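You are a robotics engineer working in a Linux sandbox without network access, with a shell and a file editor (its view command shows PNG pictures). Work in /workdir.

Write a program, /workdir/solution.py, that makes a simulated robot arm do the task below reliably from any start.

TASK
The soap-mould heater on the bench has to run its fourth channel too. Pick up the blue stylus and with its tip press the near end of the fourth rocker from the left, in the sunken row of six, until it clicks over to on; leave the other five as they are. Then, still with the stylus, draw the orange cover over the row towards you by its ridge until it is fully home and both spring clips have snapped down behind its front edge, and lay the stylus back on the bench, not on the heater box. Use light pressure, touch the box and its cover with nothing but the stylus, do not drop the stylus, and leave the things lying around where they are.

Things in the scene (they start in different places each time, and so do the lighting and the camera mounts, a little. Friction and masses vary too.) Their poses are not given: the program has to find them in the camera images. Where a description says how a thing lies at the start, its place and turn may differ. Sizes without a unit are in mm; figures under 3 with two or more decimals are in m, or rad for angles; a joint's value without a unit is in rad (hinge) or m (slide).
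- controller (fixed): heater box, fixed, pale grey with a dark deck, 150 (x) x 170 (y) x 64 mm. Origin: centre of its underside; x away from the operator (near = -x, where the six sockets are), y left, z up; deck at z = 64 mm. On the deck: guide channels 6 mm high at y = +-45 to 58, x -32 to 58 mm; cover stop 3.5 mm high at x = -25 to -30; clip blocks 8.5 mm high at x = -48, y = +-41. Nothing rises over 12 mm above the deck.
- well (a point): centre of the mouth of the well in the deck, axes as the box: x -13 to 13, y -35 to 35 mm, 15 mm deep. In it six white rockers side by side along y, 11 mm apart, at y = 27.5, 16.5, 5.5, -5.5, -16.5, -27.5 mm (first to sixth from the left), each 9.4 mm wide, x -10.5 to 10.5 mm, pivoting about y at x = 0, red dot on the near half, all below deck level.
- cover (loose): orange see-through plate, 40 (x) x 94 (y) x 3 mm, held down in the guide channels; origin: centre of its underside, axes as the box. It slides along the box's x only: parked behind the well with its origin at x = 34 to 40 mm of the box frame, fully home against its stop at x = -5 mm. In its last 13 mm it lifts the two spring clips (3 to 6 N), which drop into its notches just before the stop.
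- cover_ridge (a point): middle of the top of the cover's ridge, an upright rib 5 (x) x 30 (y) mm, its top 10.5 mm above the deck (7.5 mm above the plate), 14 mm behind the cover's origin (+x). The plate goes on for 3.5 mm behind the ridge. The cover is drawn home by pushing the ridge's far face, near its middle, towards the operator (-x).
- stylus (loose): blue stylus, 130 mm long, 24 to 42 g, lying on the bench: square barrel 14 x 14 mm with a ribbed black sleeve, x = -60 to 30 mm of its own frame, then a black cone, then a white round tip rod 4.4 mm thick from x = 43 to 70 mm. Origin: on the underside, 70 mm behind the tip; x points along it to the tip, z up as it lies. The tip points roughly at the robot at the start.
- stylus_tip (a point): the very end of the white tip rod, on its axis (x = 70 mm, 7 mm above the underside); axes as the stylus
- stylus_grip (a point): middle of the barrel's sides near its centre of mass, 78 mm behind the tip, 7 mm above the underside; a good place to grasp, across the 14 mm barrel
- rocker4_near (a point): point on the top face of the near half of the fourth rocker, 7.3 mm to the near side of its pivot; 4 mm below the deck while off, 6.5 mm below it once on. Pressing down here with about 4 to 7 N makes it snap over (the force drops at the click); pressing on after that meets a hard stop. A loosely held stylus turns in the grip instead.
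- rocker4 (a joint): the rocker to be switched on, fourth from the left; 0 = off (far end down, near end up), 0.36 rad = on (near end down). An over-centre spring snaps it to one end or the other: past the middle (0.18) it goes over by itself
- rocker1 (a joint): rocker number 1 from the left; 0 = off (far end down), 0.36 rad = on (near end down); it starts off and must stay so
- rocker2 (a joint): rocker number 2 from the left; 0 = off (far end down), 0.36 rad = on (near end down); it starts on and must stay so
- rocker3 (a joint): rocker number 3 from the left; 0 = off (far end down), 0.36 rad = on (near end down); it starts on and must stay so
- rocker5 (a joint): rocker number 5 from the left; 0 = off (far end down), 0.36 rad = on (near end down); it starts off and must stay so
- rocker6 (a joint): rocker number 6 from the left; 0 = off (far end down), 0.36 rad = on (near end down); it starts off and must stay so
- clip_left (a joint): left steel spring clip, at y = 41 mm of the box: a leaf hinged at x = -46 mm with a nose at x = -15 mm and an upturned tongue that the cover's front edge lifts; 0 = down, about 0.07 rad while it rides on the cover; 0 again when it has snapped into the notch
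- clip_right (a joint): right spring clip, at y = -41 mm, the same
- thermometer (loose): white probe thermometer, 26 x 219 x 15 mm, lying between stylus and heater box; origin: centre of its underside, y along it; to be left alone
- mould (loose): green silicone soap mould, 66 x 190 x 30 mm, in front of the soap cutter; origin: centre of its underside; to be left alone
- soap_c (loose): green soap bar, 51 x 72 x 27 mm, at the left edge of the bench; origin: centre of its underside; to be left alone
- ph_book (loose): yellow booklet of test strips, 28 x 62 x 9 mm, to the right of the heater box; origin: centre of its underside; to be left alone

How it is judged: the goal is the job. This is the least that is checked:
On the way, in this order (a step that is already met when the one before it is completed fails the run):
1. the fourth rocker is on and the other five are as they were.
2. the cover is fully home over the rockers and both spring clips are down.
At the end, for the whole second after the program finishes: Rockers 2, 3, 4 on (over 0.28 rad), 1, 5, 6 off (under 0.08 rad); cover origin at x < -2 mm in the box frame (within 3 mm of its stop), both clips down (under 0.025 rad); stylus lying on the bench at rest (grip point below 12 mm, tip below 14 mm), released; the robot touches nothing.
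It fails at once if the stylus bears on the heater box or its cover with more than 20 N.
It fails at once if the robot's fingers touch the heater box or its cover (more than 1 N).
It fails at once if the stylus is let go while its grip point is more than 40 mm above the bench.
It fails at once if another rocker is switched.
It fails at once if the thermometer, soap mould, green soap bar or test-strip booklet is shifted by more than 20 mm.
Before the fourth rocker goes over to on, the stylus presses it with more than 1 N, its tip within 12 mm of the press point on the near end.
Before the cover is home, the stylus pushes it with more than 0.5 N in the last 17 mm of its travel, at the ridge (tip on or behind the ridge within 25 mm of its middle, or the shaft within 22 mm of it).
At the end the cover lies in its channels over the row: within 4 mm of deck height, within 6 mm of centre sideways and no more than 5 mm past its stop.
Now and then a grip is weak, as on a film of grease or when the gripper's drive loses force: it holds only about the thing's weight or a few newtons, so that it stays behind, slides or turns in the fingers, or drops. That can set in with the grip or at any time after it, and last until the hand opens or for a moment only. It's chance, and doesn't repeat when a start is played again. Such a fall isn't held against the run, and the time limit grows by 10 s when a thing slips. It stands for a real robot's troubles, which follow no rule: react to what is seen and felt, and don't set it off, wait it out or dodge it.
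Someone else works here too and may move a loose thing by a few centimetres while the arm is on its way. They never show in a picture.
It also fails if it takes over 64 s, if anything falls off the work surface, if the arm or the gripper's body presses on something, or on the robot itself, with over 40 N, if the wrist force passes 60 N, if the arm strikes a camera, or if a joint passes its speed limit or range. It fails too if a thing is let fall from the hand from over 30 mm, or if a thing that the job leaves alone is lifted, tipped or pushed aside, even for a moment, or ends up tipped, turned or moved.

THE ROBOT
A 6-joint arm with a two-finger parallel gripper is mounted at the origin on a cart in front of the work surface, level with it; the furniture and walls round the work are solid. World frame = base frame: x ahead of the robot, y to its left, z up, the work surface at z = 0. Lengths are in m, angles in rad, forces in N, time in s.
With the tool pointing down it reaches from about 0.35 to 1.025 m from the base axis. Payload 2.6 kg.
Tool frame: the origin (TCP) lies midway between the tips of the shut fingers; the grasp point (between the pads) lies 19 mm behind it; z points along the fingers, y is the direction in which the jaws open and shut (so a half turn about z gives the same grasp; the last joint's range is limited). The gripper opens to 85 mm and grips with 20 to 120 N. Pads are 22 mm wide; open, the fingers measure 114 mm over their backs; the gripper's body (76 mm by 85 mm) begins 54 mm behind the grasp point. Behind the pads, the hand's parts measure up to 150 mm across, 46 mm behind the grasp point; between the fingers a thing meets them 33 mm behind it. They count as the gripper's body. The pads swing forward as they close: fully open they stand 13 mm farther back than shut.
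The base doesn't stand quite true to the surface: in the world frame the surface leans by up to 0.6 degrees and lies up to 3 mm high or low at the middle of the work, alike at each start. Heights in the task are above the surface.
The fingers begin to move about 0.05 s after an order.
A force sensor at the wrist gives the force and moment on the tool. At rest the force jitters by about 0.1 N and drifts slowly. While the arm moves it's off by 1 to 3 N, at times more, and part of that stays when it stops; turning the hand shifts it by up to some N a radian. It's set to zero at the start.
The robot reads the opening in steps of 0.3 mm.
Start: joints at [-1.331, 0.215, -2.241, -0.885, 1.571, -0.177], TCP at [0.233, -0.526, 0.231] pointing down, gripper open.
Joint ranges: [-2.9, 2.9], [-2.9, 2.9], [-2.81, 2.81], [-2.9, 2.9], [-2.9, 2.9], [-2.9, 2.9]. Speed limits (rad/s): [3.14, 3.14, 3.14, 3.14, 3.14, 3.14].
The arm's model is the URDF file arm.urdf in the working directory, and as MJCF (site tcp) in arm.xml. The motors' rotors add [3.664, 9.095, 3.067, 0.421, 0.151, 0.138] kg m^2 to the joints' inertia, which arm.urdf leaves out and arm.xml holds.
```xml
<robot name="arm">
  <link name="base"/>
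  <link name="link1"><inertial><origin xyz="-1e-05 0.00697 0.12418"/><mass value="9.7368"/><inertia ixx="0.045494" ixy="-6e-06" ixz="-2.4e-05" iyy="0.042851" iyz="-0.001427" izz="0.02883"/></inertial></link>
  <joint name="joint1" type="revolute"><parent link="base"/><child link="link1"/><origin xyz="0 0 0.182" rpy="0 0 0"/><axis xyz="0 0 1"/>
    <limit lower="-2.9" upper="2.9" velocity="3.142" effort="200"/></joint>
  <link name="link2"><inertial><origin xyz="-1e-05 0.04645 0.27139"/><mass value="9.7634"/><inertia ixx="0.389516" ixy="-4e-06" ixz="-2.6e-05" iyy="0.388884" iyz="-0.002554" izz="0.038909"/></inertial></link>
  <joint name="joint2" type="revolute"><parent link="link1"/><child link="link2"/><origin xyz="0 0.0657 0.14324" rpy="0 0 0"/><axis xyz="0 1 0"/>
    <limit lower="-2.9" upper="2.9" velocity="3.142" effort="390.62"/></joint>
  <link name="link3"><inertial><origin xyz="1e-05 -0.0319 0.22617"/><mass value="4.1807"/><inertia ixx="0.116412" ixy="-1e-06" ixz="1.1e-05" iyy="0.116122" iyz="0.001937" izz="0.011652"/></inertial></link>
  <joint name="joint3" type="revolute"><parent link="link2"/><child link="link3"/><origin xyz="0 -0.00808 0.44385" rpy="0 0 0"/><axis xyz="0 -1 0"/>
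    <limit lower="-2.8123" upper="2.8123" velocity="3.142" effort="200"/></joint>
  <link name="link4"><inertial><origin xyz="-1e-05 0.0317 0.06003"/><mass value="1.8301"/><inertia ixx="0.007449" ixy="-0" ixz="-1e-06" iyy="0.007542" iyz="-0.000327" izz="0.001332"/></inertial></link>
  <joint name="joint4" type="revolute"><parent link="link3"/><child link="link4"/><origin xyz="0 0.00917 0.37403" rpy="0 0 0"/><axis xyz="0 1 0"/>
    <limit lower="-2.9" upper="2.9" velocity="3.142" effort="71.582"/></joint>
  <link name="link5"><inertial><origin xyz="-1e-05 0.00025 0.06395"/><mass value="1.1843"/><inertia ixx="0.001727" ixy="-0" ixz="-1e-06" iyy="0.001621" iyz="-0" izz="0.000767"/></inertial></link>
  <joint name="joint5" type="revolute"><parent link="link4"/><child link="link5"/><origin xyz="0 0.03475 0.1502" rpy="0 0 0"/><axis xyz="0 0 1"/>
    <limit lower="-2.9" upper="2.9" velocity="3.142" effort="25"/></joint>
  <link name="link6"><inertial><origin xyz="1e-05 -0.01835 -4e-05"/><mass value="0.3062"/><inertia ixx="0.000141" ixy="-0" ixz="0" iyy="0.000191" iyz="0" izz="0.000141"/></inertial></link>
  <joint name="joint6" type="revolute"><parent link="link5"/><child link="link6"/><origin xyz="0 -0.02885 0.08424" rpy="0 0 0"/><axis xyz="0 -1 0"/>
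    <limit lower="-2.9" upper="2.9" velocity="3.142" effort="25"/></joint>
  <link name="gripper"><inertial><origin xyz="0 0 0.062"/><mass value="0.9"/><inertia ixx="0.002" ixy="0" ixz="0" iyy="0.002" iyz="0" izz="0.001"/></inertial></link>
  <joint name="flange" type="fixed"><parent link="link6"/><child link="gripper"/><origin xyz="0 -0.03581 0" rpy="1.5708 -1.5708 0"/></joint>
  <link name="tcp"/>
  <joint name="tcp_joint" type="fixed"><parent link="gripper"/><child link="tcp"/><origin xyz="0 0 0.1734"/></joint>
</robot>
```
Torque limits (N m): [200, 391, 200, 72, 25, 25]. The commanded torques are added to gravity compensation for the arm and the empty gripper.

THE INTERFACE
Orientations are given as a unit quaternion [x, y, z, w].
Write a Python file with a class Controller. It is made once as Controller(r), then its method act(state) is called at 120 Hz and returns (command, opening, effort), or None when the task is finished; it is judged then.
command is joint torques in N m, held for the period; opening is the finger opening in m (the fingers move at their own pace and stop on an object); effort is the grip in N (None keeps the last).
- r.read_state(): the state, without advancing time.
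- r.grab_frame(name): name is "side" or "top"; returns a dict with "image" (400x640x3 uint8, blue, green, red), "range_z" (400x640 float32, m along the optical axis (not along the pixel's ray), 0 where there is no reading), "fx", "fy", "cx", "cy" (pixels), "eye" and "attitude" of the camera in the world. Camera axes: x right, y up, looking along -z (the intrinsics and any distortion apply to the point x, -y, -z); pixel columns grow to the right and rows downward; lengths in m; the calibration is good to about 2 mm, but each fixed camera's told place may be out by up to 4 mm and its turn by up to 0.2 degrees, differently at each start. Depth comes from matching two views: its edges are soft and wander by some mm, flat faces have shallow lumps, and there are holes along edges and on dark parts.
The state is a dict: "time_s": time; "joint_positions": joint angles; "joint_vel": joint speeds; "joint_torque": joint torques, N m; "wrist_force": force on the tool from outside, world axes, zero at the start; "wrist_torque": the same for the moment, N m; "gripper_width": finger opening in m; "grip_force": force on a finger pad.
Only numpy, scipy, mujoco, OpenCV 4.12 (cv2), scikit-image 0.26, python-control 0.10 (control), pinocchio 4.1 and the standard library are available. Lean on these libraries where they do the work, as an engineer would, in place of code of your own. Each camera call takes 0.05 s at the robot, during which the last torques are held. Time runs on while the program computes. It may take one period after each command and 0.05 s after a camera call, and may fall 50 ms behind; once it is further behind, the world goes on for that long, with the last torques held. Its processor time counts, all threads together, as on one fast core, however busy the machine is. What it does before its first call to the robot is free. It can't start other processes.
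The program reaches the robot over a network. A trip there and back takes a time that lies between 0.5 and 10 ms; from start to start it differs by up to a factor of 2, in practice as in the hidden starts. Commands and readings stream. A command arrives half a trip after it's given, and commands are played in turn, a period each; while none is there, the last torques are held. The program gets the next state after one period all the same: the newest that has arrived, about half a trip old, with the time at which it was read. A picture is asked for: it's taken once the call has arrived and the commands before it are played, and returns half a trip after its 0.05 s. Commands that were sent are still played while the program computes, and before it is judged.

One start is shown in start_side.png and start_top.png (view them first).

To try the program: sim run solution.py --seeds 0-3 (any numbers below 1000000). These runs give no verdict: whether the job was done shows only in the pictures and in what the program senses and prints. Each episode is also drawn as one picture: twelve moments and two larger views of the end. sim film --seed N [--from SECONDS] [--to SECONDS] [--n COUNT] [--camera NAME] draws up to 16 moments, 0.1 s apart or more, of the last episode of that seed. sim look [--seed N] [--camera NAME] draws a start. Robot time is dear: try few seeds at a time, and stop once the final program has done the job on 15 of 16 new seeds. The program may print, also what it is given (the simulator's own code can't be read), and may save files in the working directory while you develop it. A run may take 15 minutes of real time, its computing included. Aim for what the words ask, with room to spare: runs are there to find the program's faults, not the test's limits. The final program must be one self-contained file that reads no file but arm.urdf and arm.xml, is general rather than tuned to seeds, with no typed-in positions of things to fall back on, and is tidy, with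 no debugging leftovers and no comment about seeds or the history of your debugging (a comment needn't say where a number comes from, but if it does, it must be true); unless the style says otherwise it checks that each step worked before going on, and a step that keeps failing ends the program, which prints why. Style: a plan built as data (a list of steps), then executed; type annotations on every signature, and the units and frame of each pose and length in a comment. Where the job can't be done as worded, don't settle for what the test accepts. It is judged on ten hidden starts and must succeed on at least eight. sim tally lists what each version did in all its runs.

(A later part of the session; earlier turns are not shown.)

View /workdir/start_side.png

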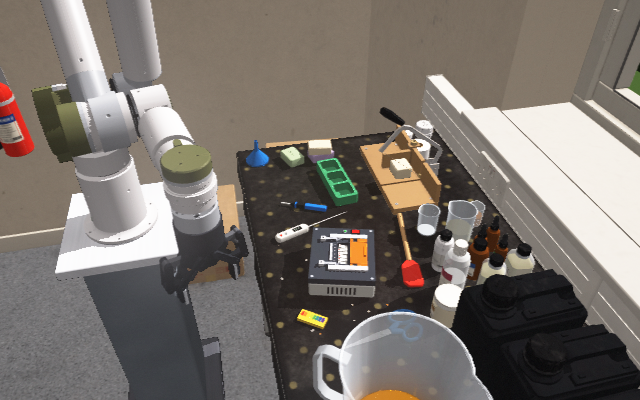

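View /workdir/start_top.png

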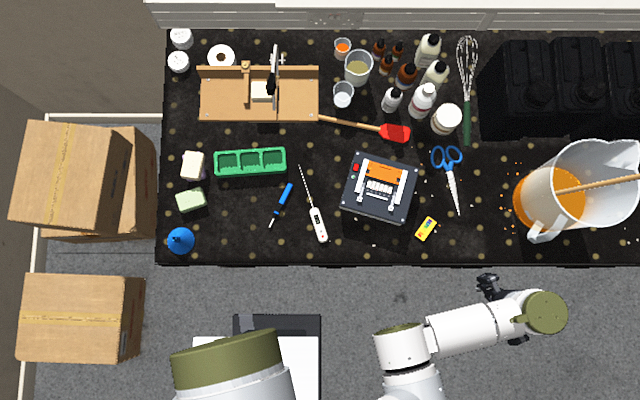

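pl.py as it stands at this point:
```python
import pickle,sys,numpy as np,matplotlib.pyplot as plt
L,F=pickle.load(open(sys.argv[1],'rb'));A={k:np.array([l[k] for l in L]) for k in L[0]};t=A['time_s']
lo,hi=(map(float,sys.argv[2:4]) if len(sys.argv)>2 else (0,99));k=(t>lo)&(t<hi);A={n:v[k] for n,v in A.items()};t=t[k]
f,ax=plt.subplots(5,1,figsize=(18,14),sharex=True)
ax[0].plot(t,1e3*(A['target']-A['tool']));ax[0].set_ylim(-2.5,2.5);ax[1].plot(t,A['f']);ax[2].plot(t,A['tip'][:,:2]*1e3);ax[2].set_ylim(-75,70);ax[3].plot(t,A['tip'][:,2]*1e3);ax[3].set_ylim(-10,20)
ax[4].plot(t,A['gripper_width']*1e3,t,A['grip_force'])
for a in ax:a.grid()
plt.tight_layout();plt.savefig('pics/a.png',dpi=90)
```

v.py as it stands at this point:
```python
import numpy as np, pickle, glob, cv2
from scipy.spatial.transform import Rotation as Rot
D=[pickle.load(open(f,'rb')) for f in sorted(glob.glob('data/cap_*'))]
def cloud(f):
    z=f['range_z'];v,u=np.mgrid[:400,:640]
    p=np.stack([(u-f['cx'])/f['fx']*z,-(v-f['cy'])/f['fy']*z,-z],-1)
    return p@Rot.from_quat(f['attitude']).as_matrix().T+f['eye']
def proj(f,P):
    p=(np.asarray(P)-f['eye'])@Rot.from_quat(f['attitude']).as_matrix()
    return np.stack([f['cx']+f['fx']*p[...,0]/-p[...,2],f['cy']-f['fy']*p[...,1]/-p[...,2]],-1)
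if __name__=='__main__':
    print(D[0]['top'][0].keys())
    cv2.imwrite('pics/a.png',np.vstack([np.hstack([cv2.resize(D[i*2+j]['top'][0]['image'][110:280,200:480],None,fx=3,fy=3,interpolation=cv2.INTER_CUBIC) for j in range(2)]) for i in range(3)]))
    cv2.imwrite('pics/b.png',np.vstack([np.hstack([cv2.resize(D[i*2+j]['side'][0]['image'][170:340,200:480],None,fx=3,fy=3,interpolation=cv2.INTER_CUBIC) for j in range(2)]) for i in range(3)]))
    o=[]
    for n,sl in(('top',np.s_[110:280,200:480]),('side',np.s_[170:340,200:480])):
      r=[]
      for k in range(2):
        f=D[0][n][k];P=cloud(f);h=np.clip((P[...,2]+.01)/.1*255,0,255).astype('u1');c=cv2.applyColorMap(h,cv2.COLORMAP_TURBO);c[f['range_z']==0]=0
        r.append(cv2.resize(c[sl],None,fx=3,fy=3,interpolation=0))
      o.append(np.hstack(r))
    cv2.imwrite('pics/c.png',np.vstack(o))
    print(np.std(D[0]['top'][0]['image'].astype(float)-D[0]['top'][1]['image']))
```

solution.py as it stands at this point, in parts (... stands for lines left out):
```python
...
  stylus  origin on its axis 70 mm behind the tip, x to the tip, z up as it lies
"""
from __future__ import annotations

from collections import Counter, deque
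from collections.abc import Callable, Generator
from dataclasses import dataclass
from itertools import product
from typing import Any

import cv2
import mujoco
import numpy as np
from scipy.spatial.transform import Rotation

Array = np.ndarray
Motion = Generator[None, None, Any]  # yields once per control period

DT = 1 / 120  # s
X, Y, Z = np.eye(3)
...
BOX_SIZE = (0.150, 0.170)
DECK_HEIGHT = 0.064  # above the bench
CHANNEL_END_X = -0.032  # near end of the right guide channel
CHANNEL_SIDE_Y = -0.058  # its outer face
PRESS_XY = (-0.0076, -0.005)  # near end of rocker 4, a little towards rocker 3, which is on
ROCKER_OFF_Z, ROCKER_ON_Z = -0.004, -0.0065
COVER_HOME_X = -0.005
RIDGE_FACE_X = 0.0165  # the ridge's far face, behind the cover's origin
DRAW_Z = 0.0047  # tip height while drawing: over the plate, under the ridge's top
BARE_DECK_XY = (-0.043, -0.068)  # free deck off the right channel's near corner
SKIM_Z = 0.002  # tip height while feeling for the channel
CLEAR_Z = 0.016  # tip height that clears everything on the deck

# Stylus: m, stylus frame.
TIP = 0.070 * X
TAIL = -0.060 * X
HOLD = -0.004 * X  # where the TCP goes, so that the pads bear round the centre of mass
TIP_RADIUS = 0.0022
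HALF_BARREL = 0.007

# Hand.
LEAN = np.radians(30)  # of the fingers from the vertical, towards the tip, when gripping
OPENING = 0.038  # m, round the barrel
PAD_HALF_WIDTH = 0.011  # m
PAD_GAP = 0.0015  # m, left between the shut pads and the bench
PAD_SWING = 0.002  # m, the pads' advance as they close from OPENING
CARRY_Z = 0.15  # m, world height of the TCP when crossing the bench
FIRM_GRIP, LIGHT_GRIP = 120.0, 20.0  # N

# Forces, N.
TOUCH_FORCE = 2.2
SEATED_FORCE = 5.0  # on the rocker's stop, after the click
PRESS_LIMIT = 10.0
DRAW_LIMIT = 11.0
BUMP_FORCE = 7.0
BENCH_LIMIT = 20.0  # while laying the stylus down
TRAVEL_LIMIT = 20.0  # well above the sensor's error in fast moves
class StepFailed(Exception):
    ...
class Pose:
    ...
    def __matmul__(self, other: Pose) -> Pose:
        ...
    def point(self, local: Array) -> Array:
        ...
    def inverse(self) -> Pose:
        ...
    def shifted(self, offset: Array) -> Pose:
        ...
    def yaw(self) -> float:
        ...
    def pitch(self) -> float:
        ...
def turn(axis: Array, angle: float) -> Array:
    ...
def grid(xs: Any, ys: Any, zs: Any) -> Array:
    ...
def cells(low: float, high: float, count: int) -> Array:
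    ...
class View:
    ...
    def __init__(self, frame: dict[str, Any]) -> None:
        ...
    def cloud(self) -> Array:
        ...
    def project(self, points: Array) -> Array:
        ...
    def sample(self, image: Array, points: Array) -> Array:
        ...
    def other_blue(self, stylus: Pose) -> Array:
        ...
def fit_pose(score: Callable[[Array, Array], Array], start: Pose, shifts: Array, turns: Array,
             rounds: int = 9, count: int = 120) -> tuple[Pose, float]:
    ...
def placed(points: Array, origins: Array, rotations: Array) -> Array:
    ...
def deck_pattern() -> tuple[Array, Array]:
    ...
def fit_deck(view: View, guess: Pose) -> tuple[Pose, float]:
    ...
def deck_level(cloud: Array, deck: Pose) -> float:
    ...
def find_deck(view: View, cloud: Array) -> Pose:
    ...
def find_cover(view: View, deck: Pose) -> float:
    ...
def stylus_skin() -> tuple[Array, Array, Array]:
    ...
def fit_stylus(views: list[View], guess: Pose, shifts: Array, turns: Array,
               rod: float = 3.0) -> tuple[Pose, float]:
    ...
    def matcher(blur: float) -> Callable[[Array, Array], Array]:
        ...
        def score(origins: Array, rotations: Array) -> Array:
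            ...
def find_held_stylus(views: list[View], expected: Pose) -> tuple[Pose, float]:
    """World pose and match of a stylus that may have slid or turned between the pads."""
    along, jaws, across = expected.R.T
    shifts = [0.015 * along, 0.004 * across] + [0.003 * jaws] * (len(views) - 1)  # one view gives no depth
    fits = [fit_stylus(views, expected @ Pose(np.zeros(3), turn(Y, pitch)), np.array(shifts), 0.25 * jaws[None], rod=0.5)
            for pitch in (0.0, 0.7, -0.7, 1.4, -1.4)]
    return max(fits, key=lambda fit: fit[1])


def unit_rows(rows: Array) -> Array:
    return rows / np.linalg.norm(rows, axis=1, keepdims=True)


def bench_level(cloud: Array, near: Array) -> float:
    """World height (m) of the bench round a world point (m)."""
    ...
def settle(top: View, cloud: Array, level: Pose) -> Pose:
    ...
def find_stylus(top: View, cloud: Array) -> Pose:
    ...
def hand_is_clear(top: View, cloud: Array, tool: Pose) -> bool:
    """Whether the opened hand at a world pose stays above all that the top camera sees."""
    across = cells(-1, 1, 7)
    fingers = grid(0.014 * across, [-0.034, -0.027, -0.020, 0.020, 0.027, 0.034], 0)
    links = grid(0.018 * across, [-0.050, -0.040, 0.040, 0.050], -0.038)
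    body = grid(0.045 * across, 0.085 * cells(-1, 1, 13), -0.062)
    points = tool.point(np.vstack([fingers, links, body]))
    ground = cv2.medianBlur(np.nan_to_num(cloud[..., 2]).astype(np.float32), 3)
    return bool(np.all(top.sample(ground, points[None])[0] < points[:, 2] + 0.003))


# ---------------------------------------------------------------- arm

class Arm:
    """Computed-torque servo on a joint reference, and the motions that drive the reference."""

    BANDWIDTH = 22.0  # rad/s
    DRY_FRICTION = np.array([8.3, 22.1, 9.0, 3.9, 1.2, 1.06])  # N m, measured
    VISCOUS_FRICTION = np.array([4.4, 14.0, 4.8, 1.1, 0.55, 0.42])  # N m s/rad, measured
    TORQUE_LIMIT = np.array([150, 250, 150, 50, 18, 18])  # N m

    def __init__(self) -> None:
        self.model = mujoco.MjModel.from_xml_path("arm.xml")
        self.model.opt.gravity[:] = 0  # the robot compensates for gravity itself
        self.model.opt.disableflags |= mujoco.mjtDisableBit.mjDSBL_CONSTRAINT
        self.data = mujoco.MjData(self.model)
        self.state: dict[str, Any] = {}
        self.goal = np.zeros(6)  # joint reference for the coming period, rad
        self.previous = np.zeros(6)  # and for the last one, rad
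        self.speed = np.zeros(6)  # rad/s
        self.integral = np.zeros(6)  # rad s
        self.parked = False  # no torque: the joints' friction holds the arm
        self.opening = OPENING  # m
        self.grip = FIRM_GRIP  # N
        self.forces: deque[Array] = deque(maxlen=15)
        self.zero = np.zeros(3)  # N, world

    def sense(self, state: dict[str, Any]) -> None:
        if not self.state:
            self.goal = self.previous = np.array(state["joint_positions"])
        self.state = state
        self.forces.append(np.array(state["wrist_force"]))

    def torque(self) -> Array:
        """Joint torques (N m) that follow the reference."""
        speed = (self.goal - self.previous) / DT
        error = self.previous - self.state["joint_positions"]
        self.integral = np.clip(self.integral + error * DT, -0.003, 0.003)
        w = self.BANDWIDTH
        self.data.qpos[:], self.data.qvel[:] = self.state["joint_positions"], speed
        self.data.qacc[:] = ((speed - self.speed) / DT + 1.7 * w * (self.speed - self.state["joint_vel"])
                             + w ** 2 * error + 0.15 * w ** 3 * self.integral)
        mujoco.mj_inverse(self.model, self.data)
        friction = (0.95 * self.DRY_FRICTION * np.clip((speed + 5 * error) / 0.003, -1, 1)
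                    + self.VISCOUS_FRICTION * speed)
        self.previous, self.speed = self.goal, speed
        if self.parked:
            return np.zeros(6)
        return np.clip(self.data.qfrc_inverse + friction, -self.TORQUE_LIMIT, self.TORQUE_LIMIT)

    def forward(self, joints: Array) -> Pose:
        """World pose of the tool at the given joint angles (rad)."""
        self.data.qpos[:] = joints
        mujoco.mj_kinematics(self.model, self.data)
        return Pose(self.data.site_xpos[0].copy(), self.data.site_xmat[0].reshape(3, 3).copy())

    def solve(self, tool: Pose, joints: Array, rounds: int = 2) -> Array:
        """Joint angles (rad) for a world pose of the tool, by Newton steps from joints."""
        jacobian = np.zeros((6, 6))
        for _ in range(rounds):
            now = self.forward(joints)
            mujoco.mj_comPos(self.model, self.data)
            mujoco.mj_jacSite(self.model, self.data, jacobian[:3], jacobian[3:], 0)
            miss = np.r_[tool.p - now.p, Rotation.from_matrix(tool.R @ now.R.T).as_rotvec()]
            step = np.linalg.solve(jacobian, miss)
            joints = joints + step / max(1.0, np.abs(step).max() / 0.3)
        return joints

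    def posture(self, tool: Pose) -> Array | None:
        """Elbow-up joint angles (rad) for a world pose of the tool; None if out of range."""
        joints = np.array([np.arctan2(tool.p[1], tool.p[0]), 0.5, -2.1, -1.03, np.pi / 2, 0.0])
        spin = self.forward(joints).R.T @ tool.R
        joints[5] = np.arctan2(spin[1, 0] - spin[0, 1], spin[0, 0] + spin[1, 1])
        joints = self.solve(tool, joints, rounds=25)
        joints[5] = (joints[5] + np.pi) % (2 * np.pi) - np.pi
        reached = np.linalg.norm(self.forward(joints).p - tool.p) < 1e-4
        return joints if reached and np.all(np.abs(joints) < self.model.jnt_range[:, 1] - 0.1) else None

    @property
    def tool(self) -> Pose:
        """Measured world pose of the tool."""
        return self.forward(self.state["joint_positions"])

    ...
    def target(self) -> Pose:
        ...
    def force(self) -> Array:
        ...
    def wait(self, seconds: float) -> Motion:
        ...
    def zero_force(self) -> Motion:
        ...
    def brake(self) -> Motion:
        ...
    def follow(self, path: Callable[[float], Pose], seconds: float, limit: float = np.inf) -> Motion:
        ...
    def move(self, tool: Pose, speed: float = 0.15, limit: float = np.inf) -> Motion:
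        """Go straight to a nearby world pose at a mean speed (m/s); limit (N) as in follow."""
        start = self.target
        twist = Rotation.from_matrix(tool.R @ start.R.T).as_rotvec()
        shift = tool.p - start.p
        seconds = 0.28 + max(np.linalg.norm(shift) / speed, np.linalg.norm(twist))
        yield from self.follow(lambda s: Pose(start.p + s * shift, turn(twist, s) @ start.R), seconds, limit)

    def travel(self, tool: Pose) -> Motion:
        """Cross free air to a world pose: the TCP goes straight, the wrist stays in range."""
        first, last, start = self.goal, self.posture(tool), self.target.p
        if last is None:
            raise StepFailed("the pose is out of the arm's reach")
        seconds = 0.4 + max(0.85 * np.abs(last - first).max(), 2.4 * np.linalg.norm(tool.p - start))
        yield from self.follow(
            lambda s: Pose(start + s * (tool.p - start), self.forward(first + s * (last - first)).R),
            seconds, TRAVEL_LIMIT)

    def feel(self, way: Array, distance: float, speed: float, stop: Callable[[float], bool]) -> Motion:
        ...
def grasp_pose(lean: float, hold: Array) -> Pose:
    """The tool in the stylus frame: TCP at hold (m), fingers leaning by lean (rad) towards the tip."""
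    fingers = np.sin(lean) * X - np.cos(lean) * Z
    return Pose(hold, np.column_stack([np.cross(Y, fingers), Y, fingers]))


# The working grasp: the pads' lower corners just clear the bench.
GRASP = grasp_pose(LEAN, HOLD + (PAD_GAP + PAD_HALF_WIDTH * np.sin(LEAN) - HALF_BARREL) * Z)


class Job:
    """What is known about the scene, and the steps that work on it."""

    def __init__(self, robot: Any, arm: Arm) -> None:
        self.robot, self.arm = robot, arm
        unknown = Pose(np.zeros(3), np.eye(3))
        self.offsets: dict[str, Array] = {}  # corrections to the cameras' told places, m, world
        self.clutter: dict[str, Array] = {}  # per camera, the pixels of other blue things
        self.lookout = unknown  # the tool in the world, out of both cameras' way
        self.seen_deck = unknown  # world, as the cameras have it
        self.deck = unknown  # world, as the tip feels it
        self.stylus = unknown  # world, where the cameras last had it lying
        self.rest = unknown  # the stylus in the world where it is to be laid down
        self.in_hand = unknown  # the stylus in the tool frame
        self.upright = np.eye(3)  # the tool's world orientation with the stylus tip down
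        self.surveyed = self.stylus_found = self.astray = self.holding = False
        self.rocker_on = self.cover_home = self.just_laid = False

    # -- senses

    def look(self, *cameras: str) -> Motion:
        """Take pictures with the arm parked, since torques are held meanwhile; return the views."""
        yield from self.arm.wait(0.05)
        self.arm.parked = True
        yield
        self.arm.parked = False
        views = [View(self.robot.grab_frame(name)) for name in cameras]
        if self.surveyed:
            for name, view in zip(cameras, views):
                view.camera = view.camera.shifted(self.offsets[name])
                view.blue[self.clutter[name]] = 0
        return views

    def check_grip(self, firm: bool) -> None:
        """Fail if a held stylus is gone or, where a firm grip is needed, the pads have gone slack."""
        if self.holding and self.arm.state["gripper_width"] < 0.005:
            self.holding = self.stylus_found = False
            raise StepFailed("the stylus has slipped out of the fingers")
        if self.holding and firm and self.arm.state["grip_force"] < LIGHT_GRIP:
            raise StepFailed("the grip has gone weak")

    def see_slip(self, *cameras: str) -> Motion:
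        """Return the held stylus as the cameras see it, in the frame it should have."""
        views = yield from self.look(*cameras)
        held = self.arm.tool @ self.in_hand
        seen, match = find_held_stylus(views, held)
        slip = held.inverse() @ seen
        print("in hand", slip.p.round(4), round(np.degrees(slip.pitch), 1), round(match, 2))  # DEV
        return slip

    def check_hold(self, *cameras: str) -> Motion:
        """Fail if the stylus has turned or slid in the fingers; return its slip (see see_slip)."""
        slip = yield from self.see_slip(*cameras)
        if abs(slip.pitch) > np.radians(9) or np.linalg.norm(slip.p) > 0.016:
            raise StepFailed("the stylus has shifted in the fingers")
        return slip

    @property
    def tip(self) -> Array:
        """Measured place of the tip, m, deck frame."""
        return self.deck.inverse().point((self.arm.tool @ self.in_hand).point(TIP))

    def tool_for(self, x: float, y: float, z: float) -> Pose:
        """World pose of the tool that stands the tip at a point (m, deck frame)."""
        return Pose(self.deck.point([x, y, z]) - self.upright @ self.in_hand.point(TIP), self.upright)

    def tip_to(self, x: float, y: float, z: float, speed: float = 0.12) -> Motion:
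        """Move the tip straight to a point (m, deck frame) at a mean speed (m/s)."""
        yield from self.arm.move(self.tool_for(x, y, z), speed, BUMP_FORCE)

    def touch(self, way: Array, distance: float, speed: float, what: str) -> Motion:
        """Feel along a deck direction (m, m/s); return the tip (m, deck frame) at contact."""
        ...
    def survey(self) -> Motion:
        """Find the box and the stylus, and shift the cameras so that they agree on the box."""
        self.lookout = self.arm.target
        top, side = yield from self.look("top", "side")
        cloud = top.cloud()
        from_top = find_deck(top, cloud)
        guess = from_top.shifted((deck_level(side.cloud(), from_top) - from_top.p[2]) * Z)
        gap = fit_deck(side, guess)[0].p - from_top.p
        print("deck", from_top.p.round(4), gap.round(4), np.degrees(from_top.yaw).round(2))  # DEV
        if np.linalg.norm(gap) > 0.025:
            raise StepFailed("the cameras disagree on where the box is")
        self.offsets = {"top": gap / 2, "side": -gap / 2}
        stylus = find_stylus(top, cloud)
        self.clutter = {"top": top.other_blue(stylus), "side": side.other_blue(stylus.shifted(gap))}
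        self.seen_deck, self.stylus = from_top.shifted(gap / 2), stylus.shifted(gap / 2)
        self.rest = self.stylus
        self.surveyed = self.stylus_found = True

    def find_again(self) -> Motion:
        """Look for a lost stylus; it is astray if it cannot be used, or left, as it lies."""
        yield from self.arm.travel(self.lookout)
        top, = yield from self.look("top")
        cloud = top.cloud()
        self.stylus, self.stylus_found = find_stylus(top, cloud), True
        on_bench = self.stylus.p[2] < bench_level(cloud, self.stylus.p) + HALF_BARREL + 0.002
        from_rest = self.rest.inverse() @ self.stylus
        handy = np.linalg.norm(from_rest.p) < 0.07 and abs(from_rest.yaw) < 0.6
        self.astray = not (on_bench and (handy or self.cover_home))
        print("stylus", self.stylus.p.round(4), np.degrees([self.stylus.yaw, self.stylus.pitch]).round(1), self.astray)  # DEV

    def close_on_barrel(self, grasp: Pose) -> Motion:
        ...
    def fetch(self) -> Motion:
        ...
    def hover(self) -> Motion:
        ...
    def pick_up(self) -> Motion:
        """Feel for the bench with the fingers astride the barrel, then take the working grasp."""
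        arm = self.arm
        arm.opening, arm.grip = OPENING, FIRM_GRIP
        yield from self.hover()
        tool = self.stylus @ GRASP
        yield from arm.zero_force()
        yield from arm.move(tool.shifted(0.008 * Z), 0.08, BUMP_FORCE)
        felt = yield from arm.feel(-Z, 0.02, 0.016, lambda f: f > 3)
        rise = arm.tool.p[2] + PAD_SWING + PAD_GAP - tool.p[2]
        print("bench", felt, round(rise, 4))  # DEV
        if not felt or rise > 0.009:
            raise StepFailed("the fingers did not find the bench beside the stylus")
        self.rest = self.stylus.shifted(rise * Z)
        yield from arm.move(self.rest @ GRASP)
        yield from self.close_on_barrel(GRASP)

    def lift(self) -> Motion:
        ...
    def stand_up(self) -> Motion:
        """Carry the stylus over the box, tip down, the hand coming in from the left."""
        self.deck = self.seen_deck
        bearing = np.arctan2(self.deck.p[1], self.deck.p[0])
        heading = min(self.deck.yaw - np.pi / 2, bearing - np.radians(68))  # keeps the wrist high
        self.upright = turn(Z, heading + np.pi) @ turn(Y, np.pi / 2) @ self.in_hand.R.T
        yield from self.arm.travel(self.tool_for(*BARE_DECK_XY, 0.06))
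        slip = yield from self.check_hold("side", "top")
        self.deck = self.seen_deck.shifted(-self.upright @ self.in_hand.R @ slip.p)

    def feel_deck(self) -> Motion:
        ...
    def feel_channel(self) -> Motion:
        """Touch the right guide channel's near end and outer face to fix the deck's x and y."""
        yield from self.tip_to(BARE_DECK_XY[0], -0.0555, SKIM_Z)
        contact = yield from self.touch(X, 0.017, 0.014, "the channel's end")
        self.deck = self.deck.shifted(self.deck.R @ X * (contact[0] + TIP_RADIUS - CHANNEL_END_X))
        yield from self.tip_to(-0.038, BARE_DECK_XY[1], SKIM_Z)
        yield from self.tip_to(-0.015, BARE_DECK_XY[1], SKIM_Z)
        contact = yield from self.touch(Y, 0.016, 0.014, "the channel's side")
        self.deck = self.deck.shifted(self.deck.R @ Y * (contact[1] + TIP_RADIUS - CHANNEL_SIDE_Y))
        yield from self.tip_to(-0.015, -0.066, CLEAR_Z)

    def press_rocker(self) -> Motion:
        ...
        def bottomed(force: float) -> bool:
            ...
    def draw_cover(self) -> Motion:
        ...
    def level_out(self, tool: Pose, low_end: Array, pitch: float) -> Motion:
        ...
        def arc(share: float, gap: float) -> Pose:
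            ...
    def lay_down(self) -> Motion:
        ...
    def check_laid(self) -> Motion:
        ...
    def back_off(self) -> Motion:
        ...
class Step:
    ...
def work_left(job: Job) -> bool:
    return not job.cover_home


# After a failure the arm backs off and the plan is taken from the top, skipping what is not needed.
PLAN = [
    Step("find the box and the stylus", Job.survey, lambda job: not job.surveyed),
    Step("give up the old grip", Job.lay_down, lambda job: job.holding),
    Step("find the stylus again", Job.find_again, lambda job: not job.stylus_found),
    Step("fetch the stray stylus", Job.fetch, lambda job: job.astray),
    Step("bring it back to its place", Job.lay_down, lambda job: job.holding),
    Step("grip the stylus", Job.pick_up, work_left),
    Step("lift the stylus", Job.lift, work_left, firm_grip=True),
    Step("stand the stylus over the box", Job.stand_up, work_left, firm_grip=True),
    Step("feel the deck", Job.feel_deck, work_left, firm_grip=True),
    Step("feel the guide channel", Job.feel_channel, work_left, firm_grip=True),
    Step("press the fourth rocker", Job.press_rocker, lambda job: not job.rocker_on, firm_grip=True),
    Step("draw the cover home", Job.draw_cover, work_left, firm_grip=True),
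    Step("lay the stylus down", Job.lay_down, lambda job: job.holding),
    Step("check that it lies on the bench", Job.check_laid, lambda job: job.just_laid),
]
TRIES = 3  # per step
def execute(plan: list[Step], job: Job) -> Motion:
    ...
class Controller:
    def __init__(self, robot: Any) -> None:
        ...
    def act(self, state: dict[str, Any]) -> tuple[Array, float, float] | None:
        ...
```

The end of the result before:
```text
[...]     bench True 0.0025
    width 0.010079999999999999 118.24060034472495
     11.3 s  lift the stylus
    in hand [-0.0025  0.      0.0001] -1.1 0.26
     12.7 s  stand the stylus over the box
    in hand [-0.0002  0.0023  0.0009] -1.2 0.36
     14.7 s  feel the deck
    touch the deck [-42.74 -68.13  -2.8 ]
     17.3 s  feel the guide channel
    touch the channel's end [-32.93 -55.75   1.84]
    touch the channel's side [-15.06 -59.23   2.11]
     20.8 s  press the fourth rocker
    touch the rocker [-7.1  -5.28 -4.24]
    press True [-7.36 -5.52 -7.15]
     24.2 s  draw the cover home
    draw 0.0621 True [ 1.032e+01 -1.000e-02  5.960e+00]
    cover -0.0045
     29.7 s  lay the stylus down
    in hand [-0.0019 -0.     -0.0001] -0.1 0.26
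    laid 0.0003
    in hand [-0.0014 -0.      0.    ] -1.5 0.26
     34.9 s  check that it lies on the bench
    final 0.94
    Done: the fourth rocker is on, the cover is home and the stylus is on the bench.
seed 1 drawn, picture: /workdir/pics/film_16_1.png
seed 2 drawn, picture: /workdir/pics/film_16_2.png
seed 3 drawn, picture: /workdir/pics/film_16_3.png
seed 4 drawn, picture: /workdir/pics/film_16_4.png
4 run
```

```bash
cd /workdir; cat > ob.py <<'E'
import pickle,matplotlib.pyplot as plt
from solution import *
L,F=pickle.load(open('data/log_824945782.pkl','rb'));arm=Arm()
f,ax=plt.subplots(1,2,figsize=(20,11))
for a,fr in zip(ax,F[:2]):
    P=View(fr[2]).cloud().reshape(-1,3);P=P[(P[:,2]>.02)&(P[:,0]>.33)&(P[:,0]<1)&(abs(P[:,1]+.2)<.6)];P=P[np.argsort(P[:,2])]
    sc=a.scatter(-P[:,1],P[:,0],c=P[:,2],s=6,cmap='turbo',vmin=0,vmax=.35);a.axis('equal');a.grid()
    W=[]
    for l in L[::6]:arm.forward(l['joint_positions']);W.append(arm.data.xpos[5]+arm.data.xmat[5].reshape(3,3)@[0,0,.08424])
    W=np.array(W);a.plot(-W[:,1],W[:,0],'k')
plt.colorbar(sc);plt.tight_layout();plt.savefig('pics/a.png',dpi=90);print(W[-1],L[-1]['time_s'])
E
ls data/log_824945782.pkl || sed -i 's/824945782/641110287/' ob.py; python ob.py; sim film --seed 3 --from 30.6 --to 31.1 --n 2 --camera top
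```

View /workdir/pics/a.png

View /workdir/pics/film_16_3.png

```text
[0.53475438 0.06689776 0.24018562] 26.225
picture: /workdir/pics/part_0_3.png
ls: cannot access 'data/log_824945782.pkl': No such file or directory
```

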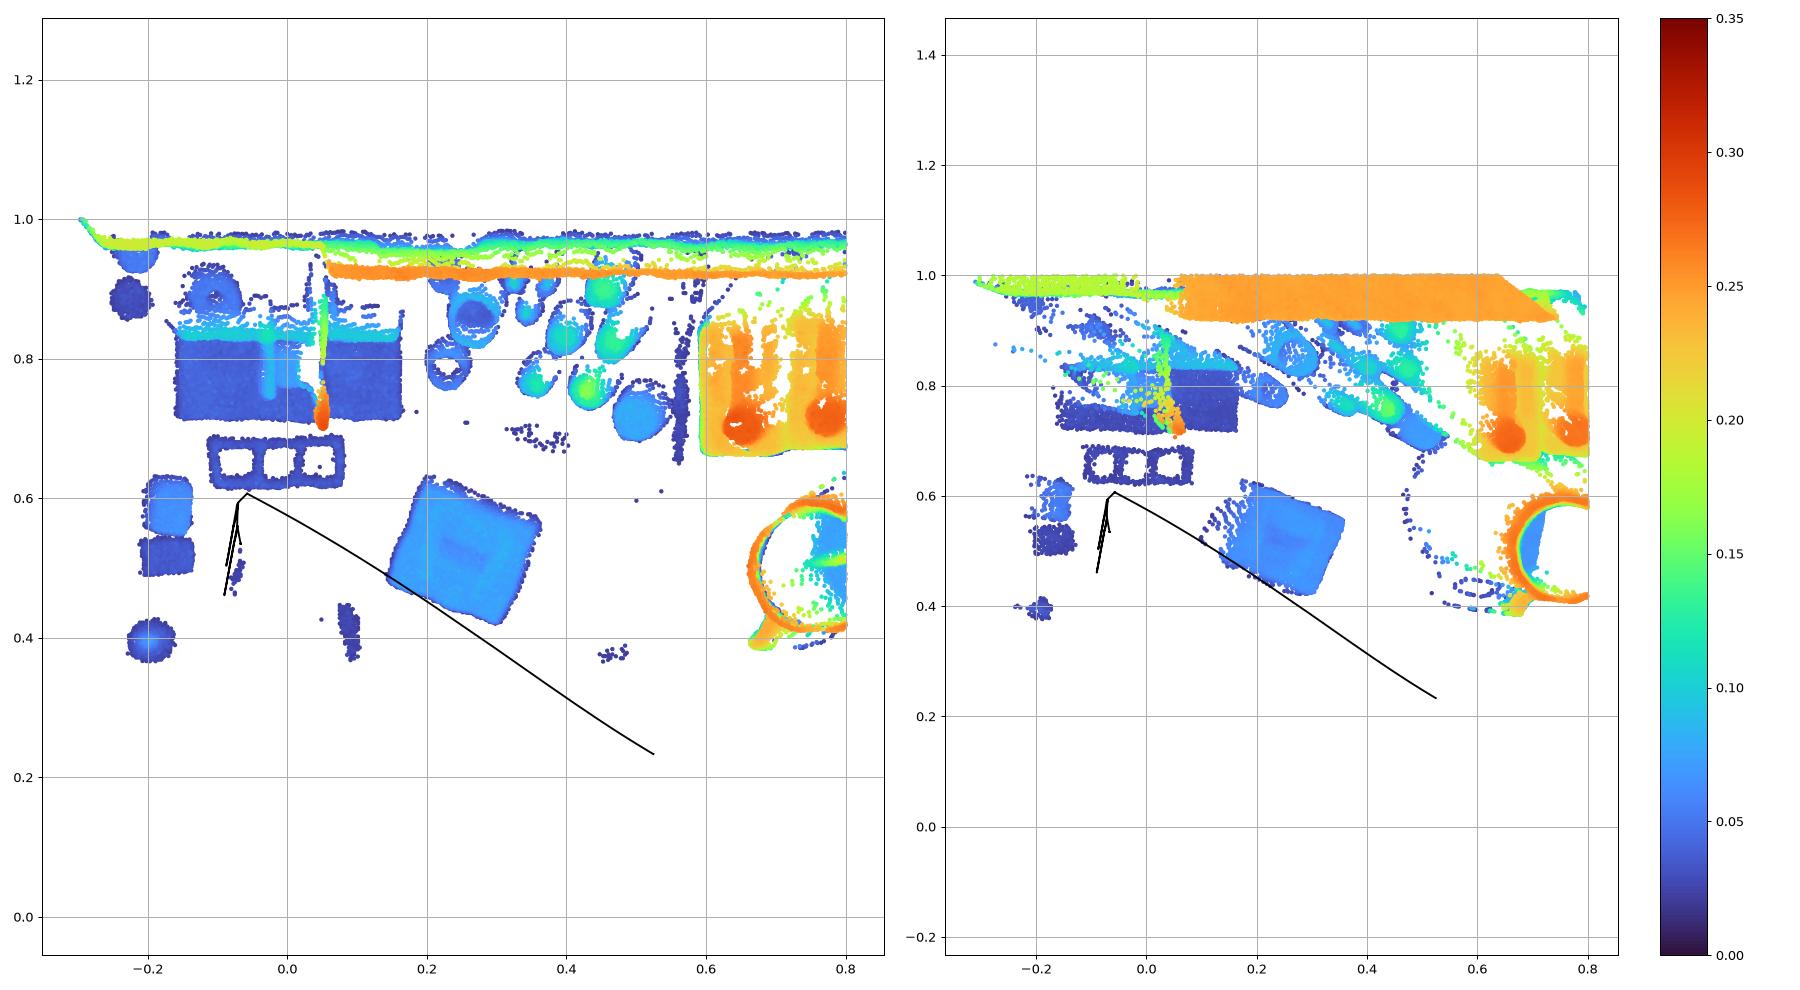

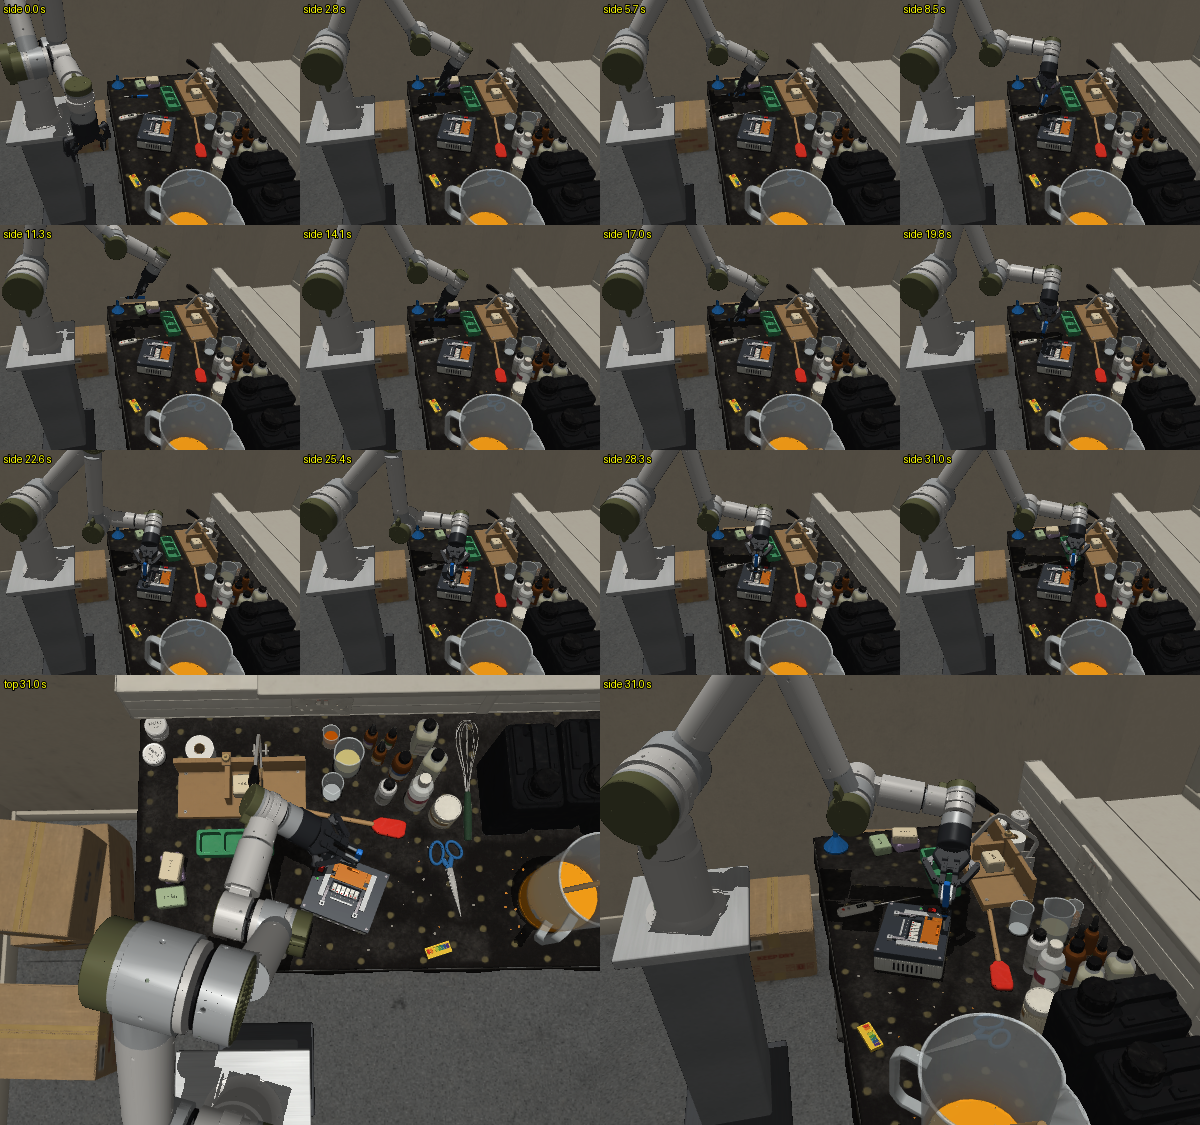

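```bash
cd /workdir; cat > ed.py <<'E'
s=open('solution.py').read()
def rep(a,b):
    global s
    assert s.count(a)==1,(s.count(a),a)
    s=s.replace(a,b)
def between(a,b,new):
    global s
    i=s.index(a);j=s.index(b,i);s=s[:i]+new+s[j:]
rep("from scipy.spatial.transform","from scipy.spatial import KDTree\nfrom scipy.spatial.transform")
rep("LEAN = np.radians(30)  # of the fingers from the vertical, towards the tip, when gripping",
"LEAN = np.radians(15)  # of the fingers from the vertical, towards the tip, when gripping\nSLANT = np.radians(15)  # of the working stylus from the vertical, its tail away from the hand")
rep("FIRM_GRIP, LIGHT_GRIP =","WRIST_ROOM = 0.085  # m, wanted between the hand's or wrist's axis and tall things\nWRIST_HEIGHT = 0.17  # m, world, wanted for joint 4\nFIRM_GRIP, LIGHT_GRIP =")
rep("TIP_RADIUS = 0.0022\n","TIP_RADIUS = 0.0022\nTIP_CENTRE = TIP - TIP_RADIUS * X  # of the rounded end\n")
rep("        self.zero = np.zeros(3)  # N, world\n","        self.zero = np.zeros(3)  # N, world\n        self.tall_things = KDTree(np.empty((0, 3)))  # m, world\n")
rep('''    @property
    def tool(self) -> Pose:''','''    def joint_places(self, joints: Array) -> Array:
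        """World places (m) of the six joints and the TCP at the given joint angles (rad)."""
        tcp = self.forward(joints).p
        return np.vstack([self.data.xpos[1:7], tcp])

    def note_tall_things(self, cloud: Array) -> None:
        """Keep the points of a world cloud (m) that the wrist could strike, leaving out the arm's own."""
        points = cloud[(cloud[..., 2] > 0.11) & (cloud[..., 2] < 0.45)]
        places = self.joint_places(self.goal)
        skeleton = KDTree(np.linspace(places[:-1], places[1:], 10).reshape(-1, 3))
        self.tall_things = KDTree(points[np.isinf(skeleton.query(points, distance_upper_bound=0.16)[0])])

    def room(self, tools: list[Pose]) -> float:
        """Least distance (m) from the hand's and wrist's axis to a tall thing, over world poses."""
        axis = grid(0, 0, np.linspace(-0.26, -0.06, 6))
        points = np.vstack([tool.point(axis) for tool in tools])
        return float(min(self.tall_things.query(points, distance_upper_bound=0.2)[0].min(), 0.2))

    @property
    def tool(self) -> Pose:''')
between("    def travel(","    def feel(",'''    def route(self, tool: Pose) -> Callable[[float], Pose]:
        """A path to a world pose that keeps the joints in range and bows towards the base round tall things."""
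        first, last, start = self.goal, self.posture(tool), self.target.p
        if last is None:
            raise StepFailed("the pose is out of the arm's reach")
        inward = -unit_rows((start + tool.p)[None] * [1, 1, 0])[0]

        def path(bow: float, share: float) -> Pose:
            place = start + share * (tool.p - start) + bow * np.sin(np.pi * share) * inward
            return Pose(place, self.forward(first + share * (last - first)).R)

        def room(bow: float) -> float:
            return min(self.room([path(bow, share) for share in cells(0, 1, 10)]), WRIST_ROOM)

        return partial(path, max((0.0, 0.03, 0.06), key=room))

    def travel(self, tool: Pose) -> Motion:
        """Cross free air to a world pose, as fast as suits the joints and a held stylus."""
        path, joints = self.route(tool), [self.goal]
        for share in np.linspace(0, 1, 13)[1:]:
            joints.append(self.solve(path(share), joints[-1]))
        fastest = 12 * np.abs(np.diff(joints, axis=0)).max()  # rad per whole path
        seconds = 0.4 + max(0.75 * fastest, 2.4 * np.linalg.norm(tool.p - self.target.p))
        yield from self.follow(path, seconds, TRAVEL_LIMIT)

''')
rep("from itertools","from functools import partial\nfrom itertools")
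between('''    @property
    def tip(self)''','''    def tip_to''','''    @property
    def tip(self) -> Array:
        """Measured place of the tip's lowest point, m, deck frame."""
        return self.deck.inverse().point((self.arm.tool @ self.in_hand).point(TIP_CENTRE)) - TIP_RADIUS * Z

    def tool_for(self, x: float, y: float, z: float) -> Pose:
        """World pose of the tool that stands the tip's lowest point at x, y, z (m, deck frame)."""
        centre = self.deck.point([x, y, z + TIP_RADIUS])
        return Pose(centre - self.upright @ GRASP.inverse().point(TIP_CENTRE), self.upright)

''')
rep('''    def find_again(''','''    def choose_stance(self) -> Motion:
        """Pick the hand's heading at the box: from the left, with the jaws near the line of the pull.

        The pads then bear the pull squarely. The heading gives way where the wrist needs room.
        """
        def margin(swing: float) -> float:
            """Shortfall (m, <= 0) in wrist room or height with the hand swung by swing (rad)."""
            self.upright = self.deck.R @ turn(Z, np.pi / 2 + swing) @ turn(Y, np.pi / 2 + SLANT) @ GRASP.R
            near, far = self.tool_for(*BARE_DECK_XY, 0), self.tool_for(0.065, 0, 0)
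            postures = [self.arm.posture(tool) for tool in (near, far)]
            if any(joints is None for joints in postures):
                return -np.inf
            height = min(self.arm.joint_places(joints)[3, 2] for joints in postures)
            return min(0.0, self.arm.room([near, far, far.shifted(0.06 * Z)]) - WRIST_ROOM, (height - WRIST_HEIGHT) / 2)

        self.deck = self.seen_deck
        margins = {}
        for swing in sorted(np.radians(np.arange(-40, 41, 4)), key=abs):
            margins[swing] = margin(swing)
            yield
            if margins[swing] == 0:
                break
        print("stance", np.degrees(max(margins, key=margins.get)), max(margins.values()))  # DEV
        if margin(max(margins, key=margins.get)) < -0.025:
            raise StepFailed("there is no room for the wrist beside the box")
        self.stance_chosen = True

    def find_again(''')
between('''        """Carry the stylus over the box, tip down''','''        yield from self.arm.travel(self.tool_for''','''        """Carry the stylus over the box, tip down, and see where it is against the deck."""
        self.deck = self.seen_deck
''')
rep("self.surveyed = self.stylus_found = self.astray","self.surveyed = self.stance_chosen = self.stylus_found = self.astray")
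rep('''    Step("give up the old''','''    Step("choose the hand's stance", Job.choose_stance, lambda job: not job.stance_chosen),
    Step("give up the old''')
rep("        self.rest = self.stylus\n","        self.rest = self.stylus\n        self.arm.note_tall_things(cloud)\n")
rep("contact[0] + TIP_RADIUS - CHANNEL_END_X","contact[0] + TIP_RADIUS - FINGER_GIVE - CHANNEL_END_X")
rep("PAD_GAP =","FINGER_GIVE = 0.0008  # m at the tip, when it is pushed along the jaws with TOUCH_FORCE\nPAD_GAP =")
rep("-0.0555","-0.055")
between("    along, jaws, across = expected.R.T","def unit_rows",'''    along, jaws, across = expected.R.T
    shifts = np.array([0.015 * along, 0.004 * across] + [0.004 * jaws] * (len(views) - 1))  # one view gives no depth
    fits = [fit_stylus(views, expected @ Pose(np.zeros(3), turn(Y, pitch)), shifts, 0.25 * jaws[None], rod=0.5)
            for pitch in (0.0, 0.7, -0.7, 1.4, -1.4)]
    unmoved = fit_stylus(views, expected, 0.004 * unit_rows(shifts), 0.02 * jaws[None], rod=0.5)
    best = max(fits, key=lambda fit: fit[1])
    return best if best[1] > unmoved[1] + 0.02 else unmoved


''')
open('solution.py','w').write(s)
E
python ed.py; cat > sw.py <<'E'
import pickle,glob,time,io,contextlib
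from solution import *
arm=Arm();job=Job(None,arm);q0=np.array([-1.331, 0.215, -2.241, -0.885, 1.571, -0.177])
for fn in sorted(glob.glob('data/cap_*')):
    arm.goal=q0;t=time.time();arm.note_tall_things(View(pickle.load(open(fn,'rb'))['top'][0]).cloud());P=arm.tall_things.data
    print(len(P),round(time.time()-t,3),'handle',P[np.argmin(np.linalg.norm(P-[.6,-.05,.26],axis=1))].round(3),'min x',P[:,0].min().round(2),'near start',round(arm.room([arm.forward(q0)]),3))
arm.forces.append(np.zeros(3));rng=np.random.default_rng(0)
def run(g):
    Q=[arm.goal]
    for _ in g:Q.append(arm.goal)
    Q=np.array(Q);return '%.1fs v%.2f r%.3f h%.2f'%(len(Q)*DT,abs(np.diff(Q,axis=0)).max()/DT/3.14,arm.room([arm.forward(q) for q in Q[::4]]),min(arm.joint_places(q)[3,2] for q in Q[::4]))
for bx,by,yaw in product((.46,.55),(-.2,-.3,-.4),(-32,-12,12)):
    job.seen_deck=Pose(np.array([bx,by,.064]),turn(Z,np.radians(yaw)));o=io.StringIO()
    try:
        with contextlib.redirect_stdout(o):list(job.choose_stance())
    except StepFailed as e:print(e)
    st=Pose(np.array([rng.choice([.42,.54]),rng.choice([-.05,.14]),.007]),turn(Z,np.radians(180+rng.choice([-32,32]))))
    arm.goal=q0;print(bx,by,yaw,' '.join(x[:6] for x in o.getvalue().split()[1:]),st.p[:2],round(np.degrees(st.yaw)),'|',run(arm.travel((st@GRASP).shifted(.12*Z))),'|',run(arm.travel(job.tool_for(*BARE_DECK_XY,.06))),'|',run(arm.move(job.tool_for(*BARE_DECK_XY,0))),run(arm.move(job.tool_for(.06,0,0),.12)),run(arm.move(job.tool_for(.02,0,.06)))[:0],'|',run(arm.travel((st@GRASP).shifted(.145*Z))))
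E
python sw.py
```

```text
28040 0.03 handle [ 0.706 -0.054  0.271] min x 0.05 near start 0.172
27485 0.02 handle [ 0.705 -0.053  0.273] min x 0.03 near start 0.185
27176 0.022 handle [ 0.701 -0.052  0.277] min x 0.05 near start 0.163
22012 0.018 handle [ 0.702 -0.044  0.271] min x 0.1 near start 0.18
32224 0.029 handle [ 0.698 -0.05   0.264] min x 0.07 near start 0.168
29604 0.021 handle [ 0.702 -0.051  0.264] min x 0.03 near start 0.161
there is no room for the wrist beside the box
Traceback (most recent call last):
  File "/workdir/sw.py", line 18, in <module>
    arm.goal=q0;print(bx,by,yaw,' '.join(x[:6] for x in o.getvalue().split()[1:]),st.p[:2],round(np.degrees(st.yaw)),'|',run(arm.travel((st@GRASP).shifted(.12*Z))),'|',run(arm.travel(job.tool_for(*BARE_DECK_XY,.06))),'|',run(arm.move(job.tool_for(*BARE_DECK_XY,0))),run(arm.move(job.tool_for(.06,0,0),.12)),run(arm.move(job.tool_for(.02,0,.06)))[:0],'|',run(arm.travel((st@GRASP).shifted(.145*Z))))
                                                                                                                                                                        ~~~^^^^^^^^^^^^^^^^^^^^^^^^^^^^^^^^^^^^^^^^^^^^^
  File "/workdir/sw.py", line 10, in run
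    for _ in g:Q.append(arm.goal)
             ^
  File "/workdir/solution.py", line 530, in travel
    path, joints = self.route(tool), [self.goal]
                   ~~~~~~~~~~^^^^^^
  File "/workdir/solution.py", line 516, in route
    raise StepFailed("the pose is out of the arm's reach")
solution.StepFailed: the pose is out of the arm's reach
```

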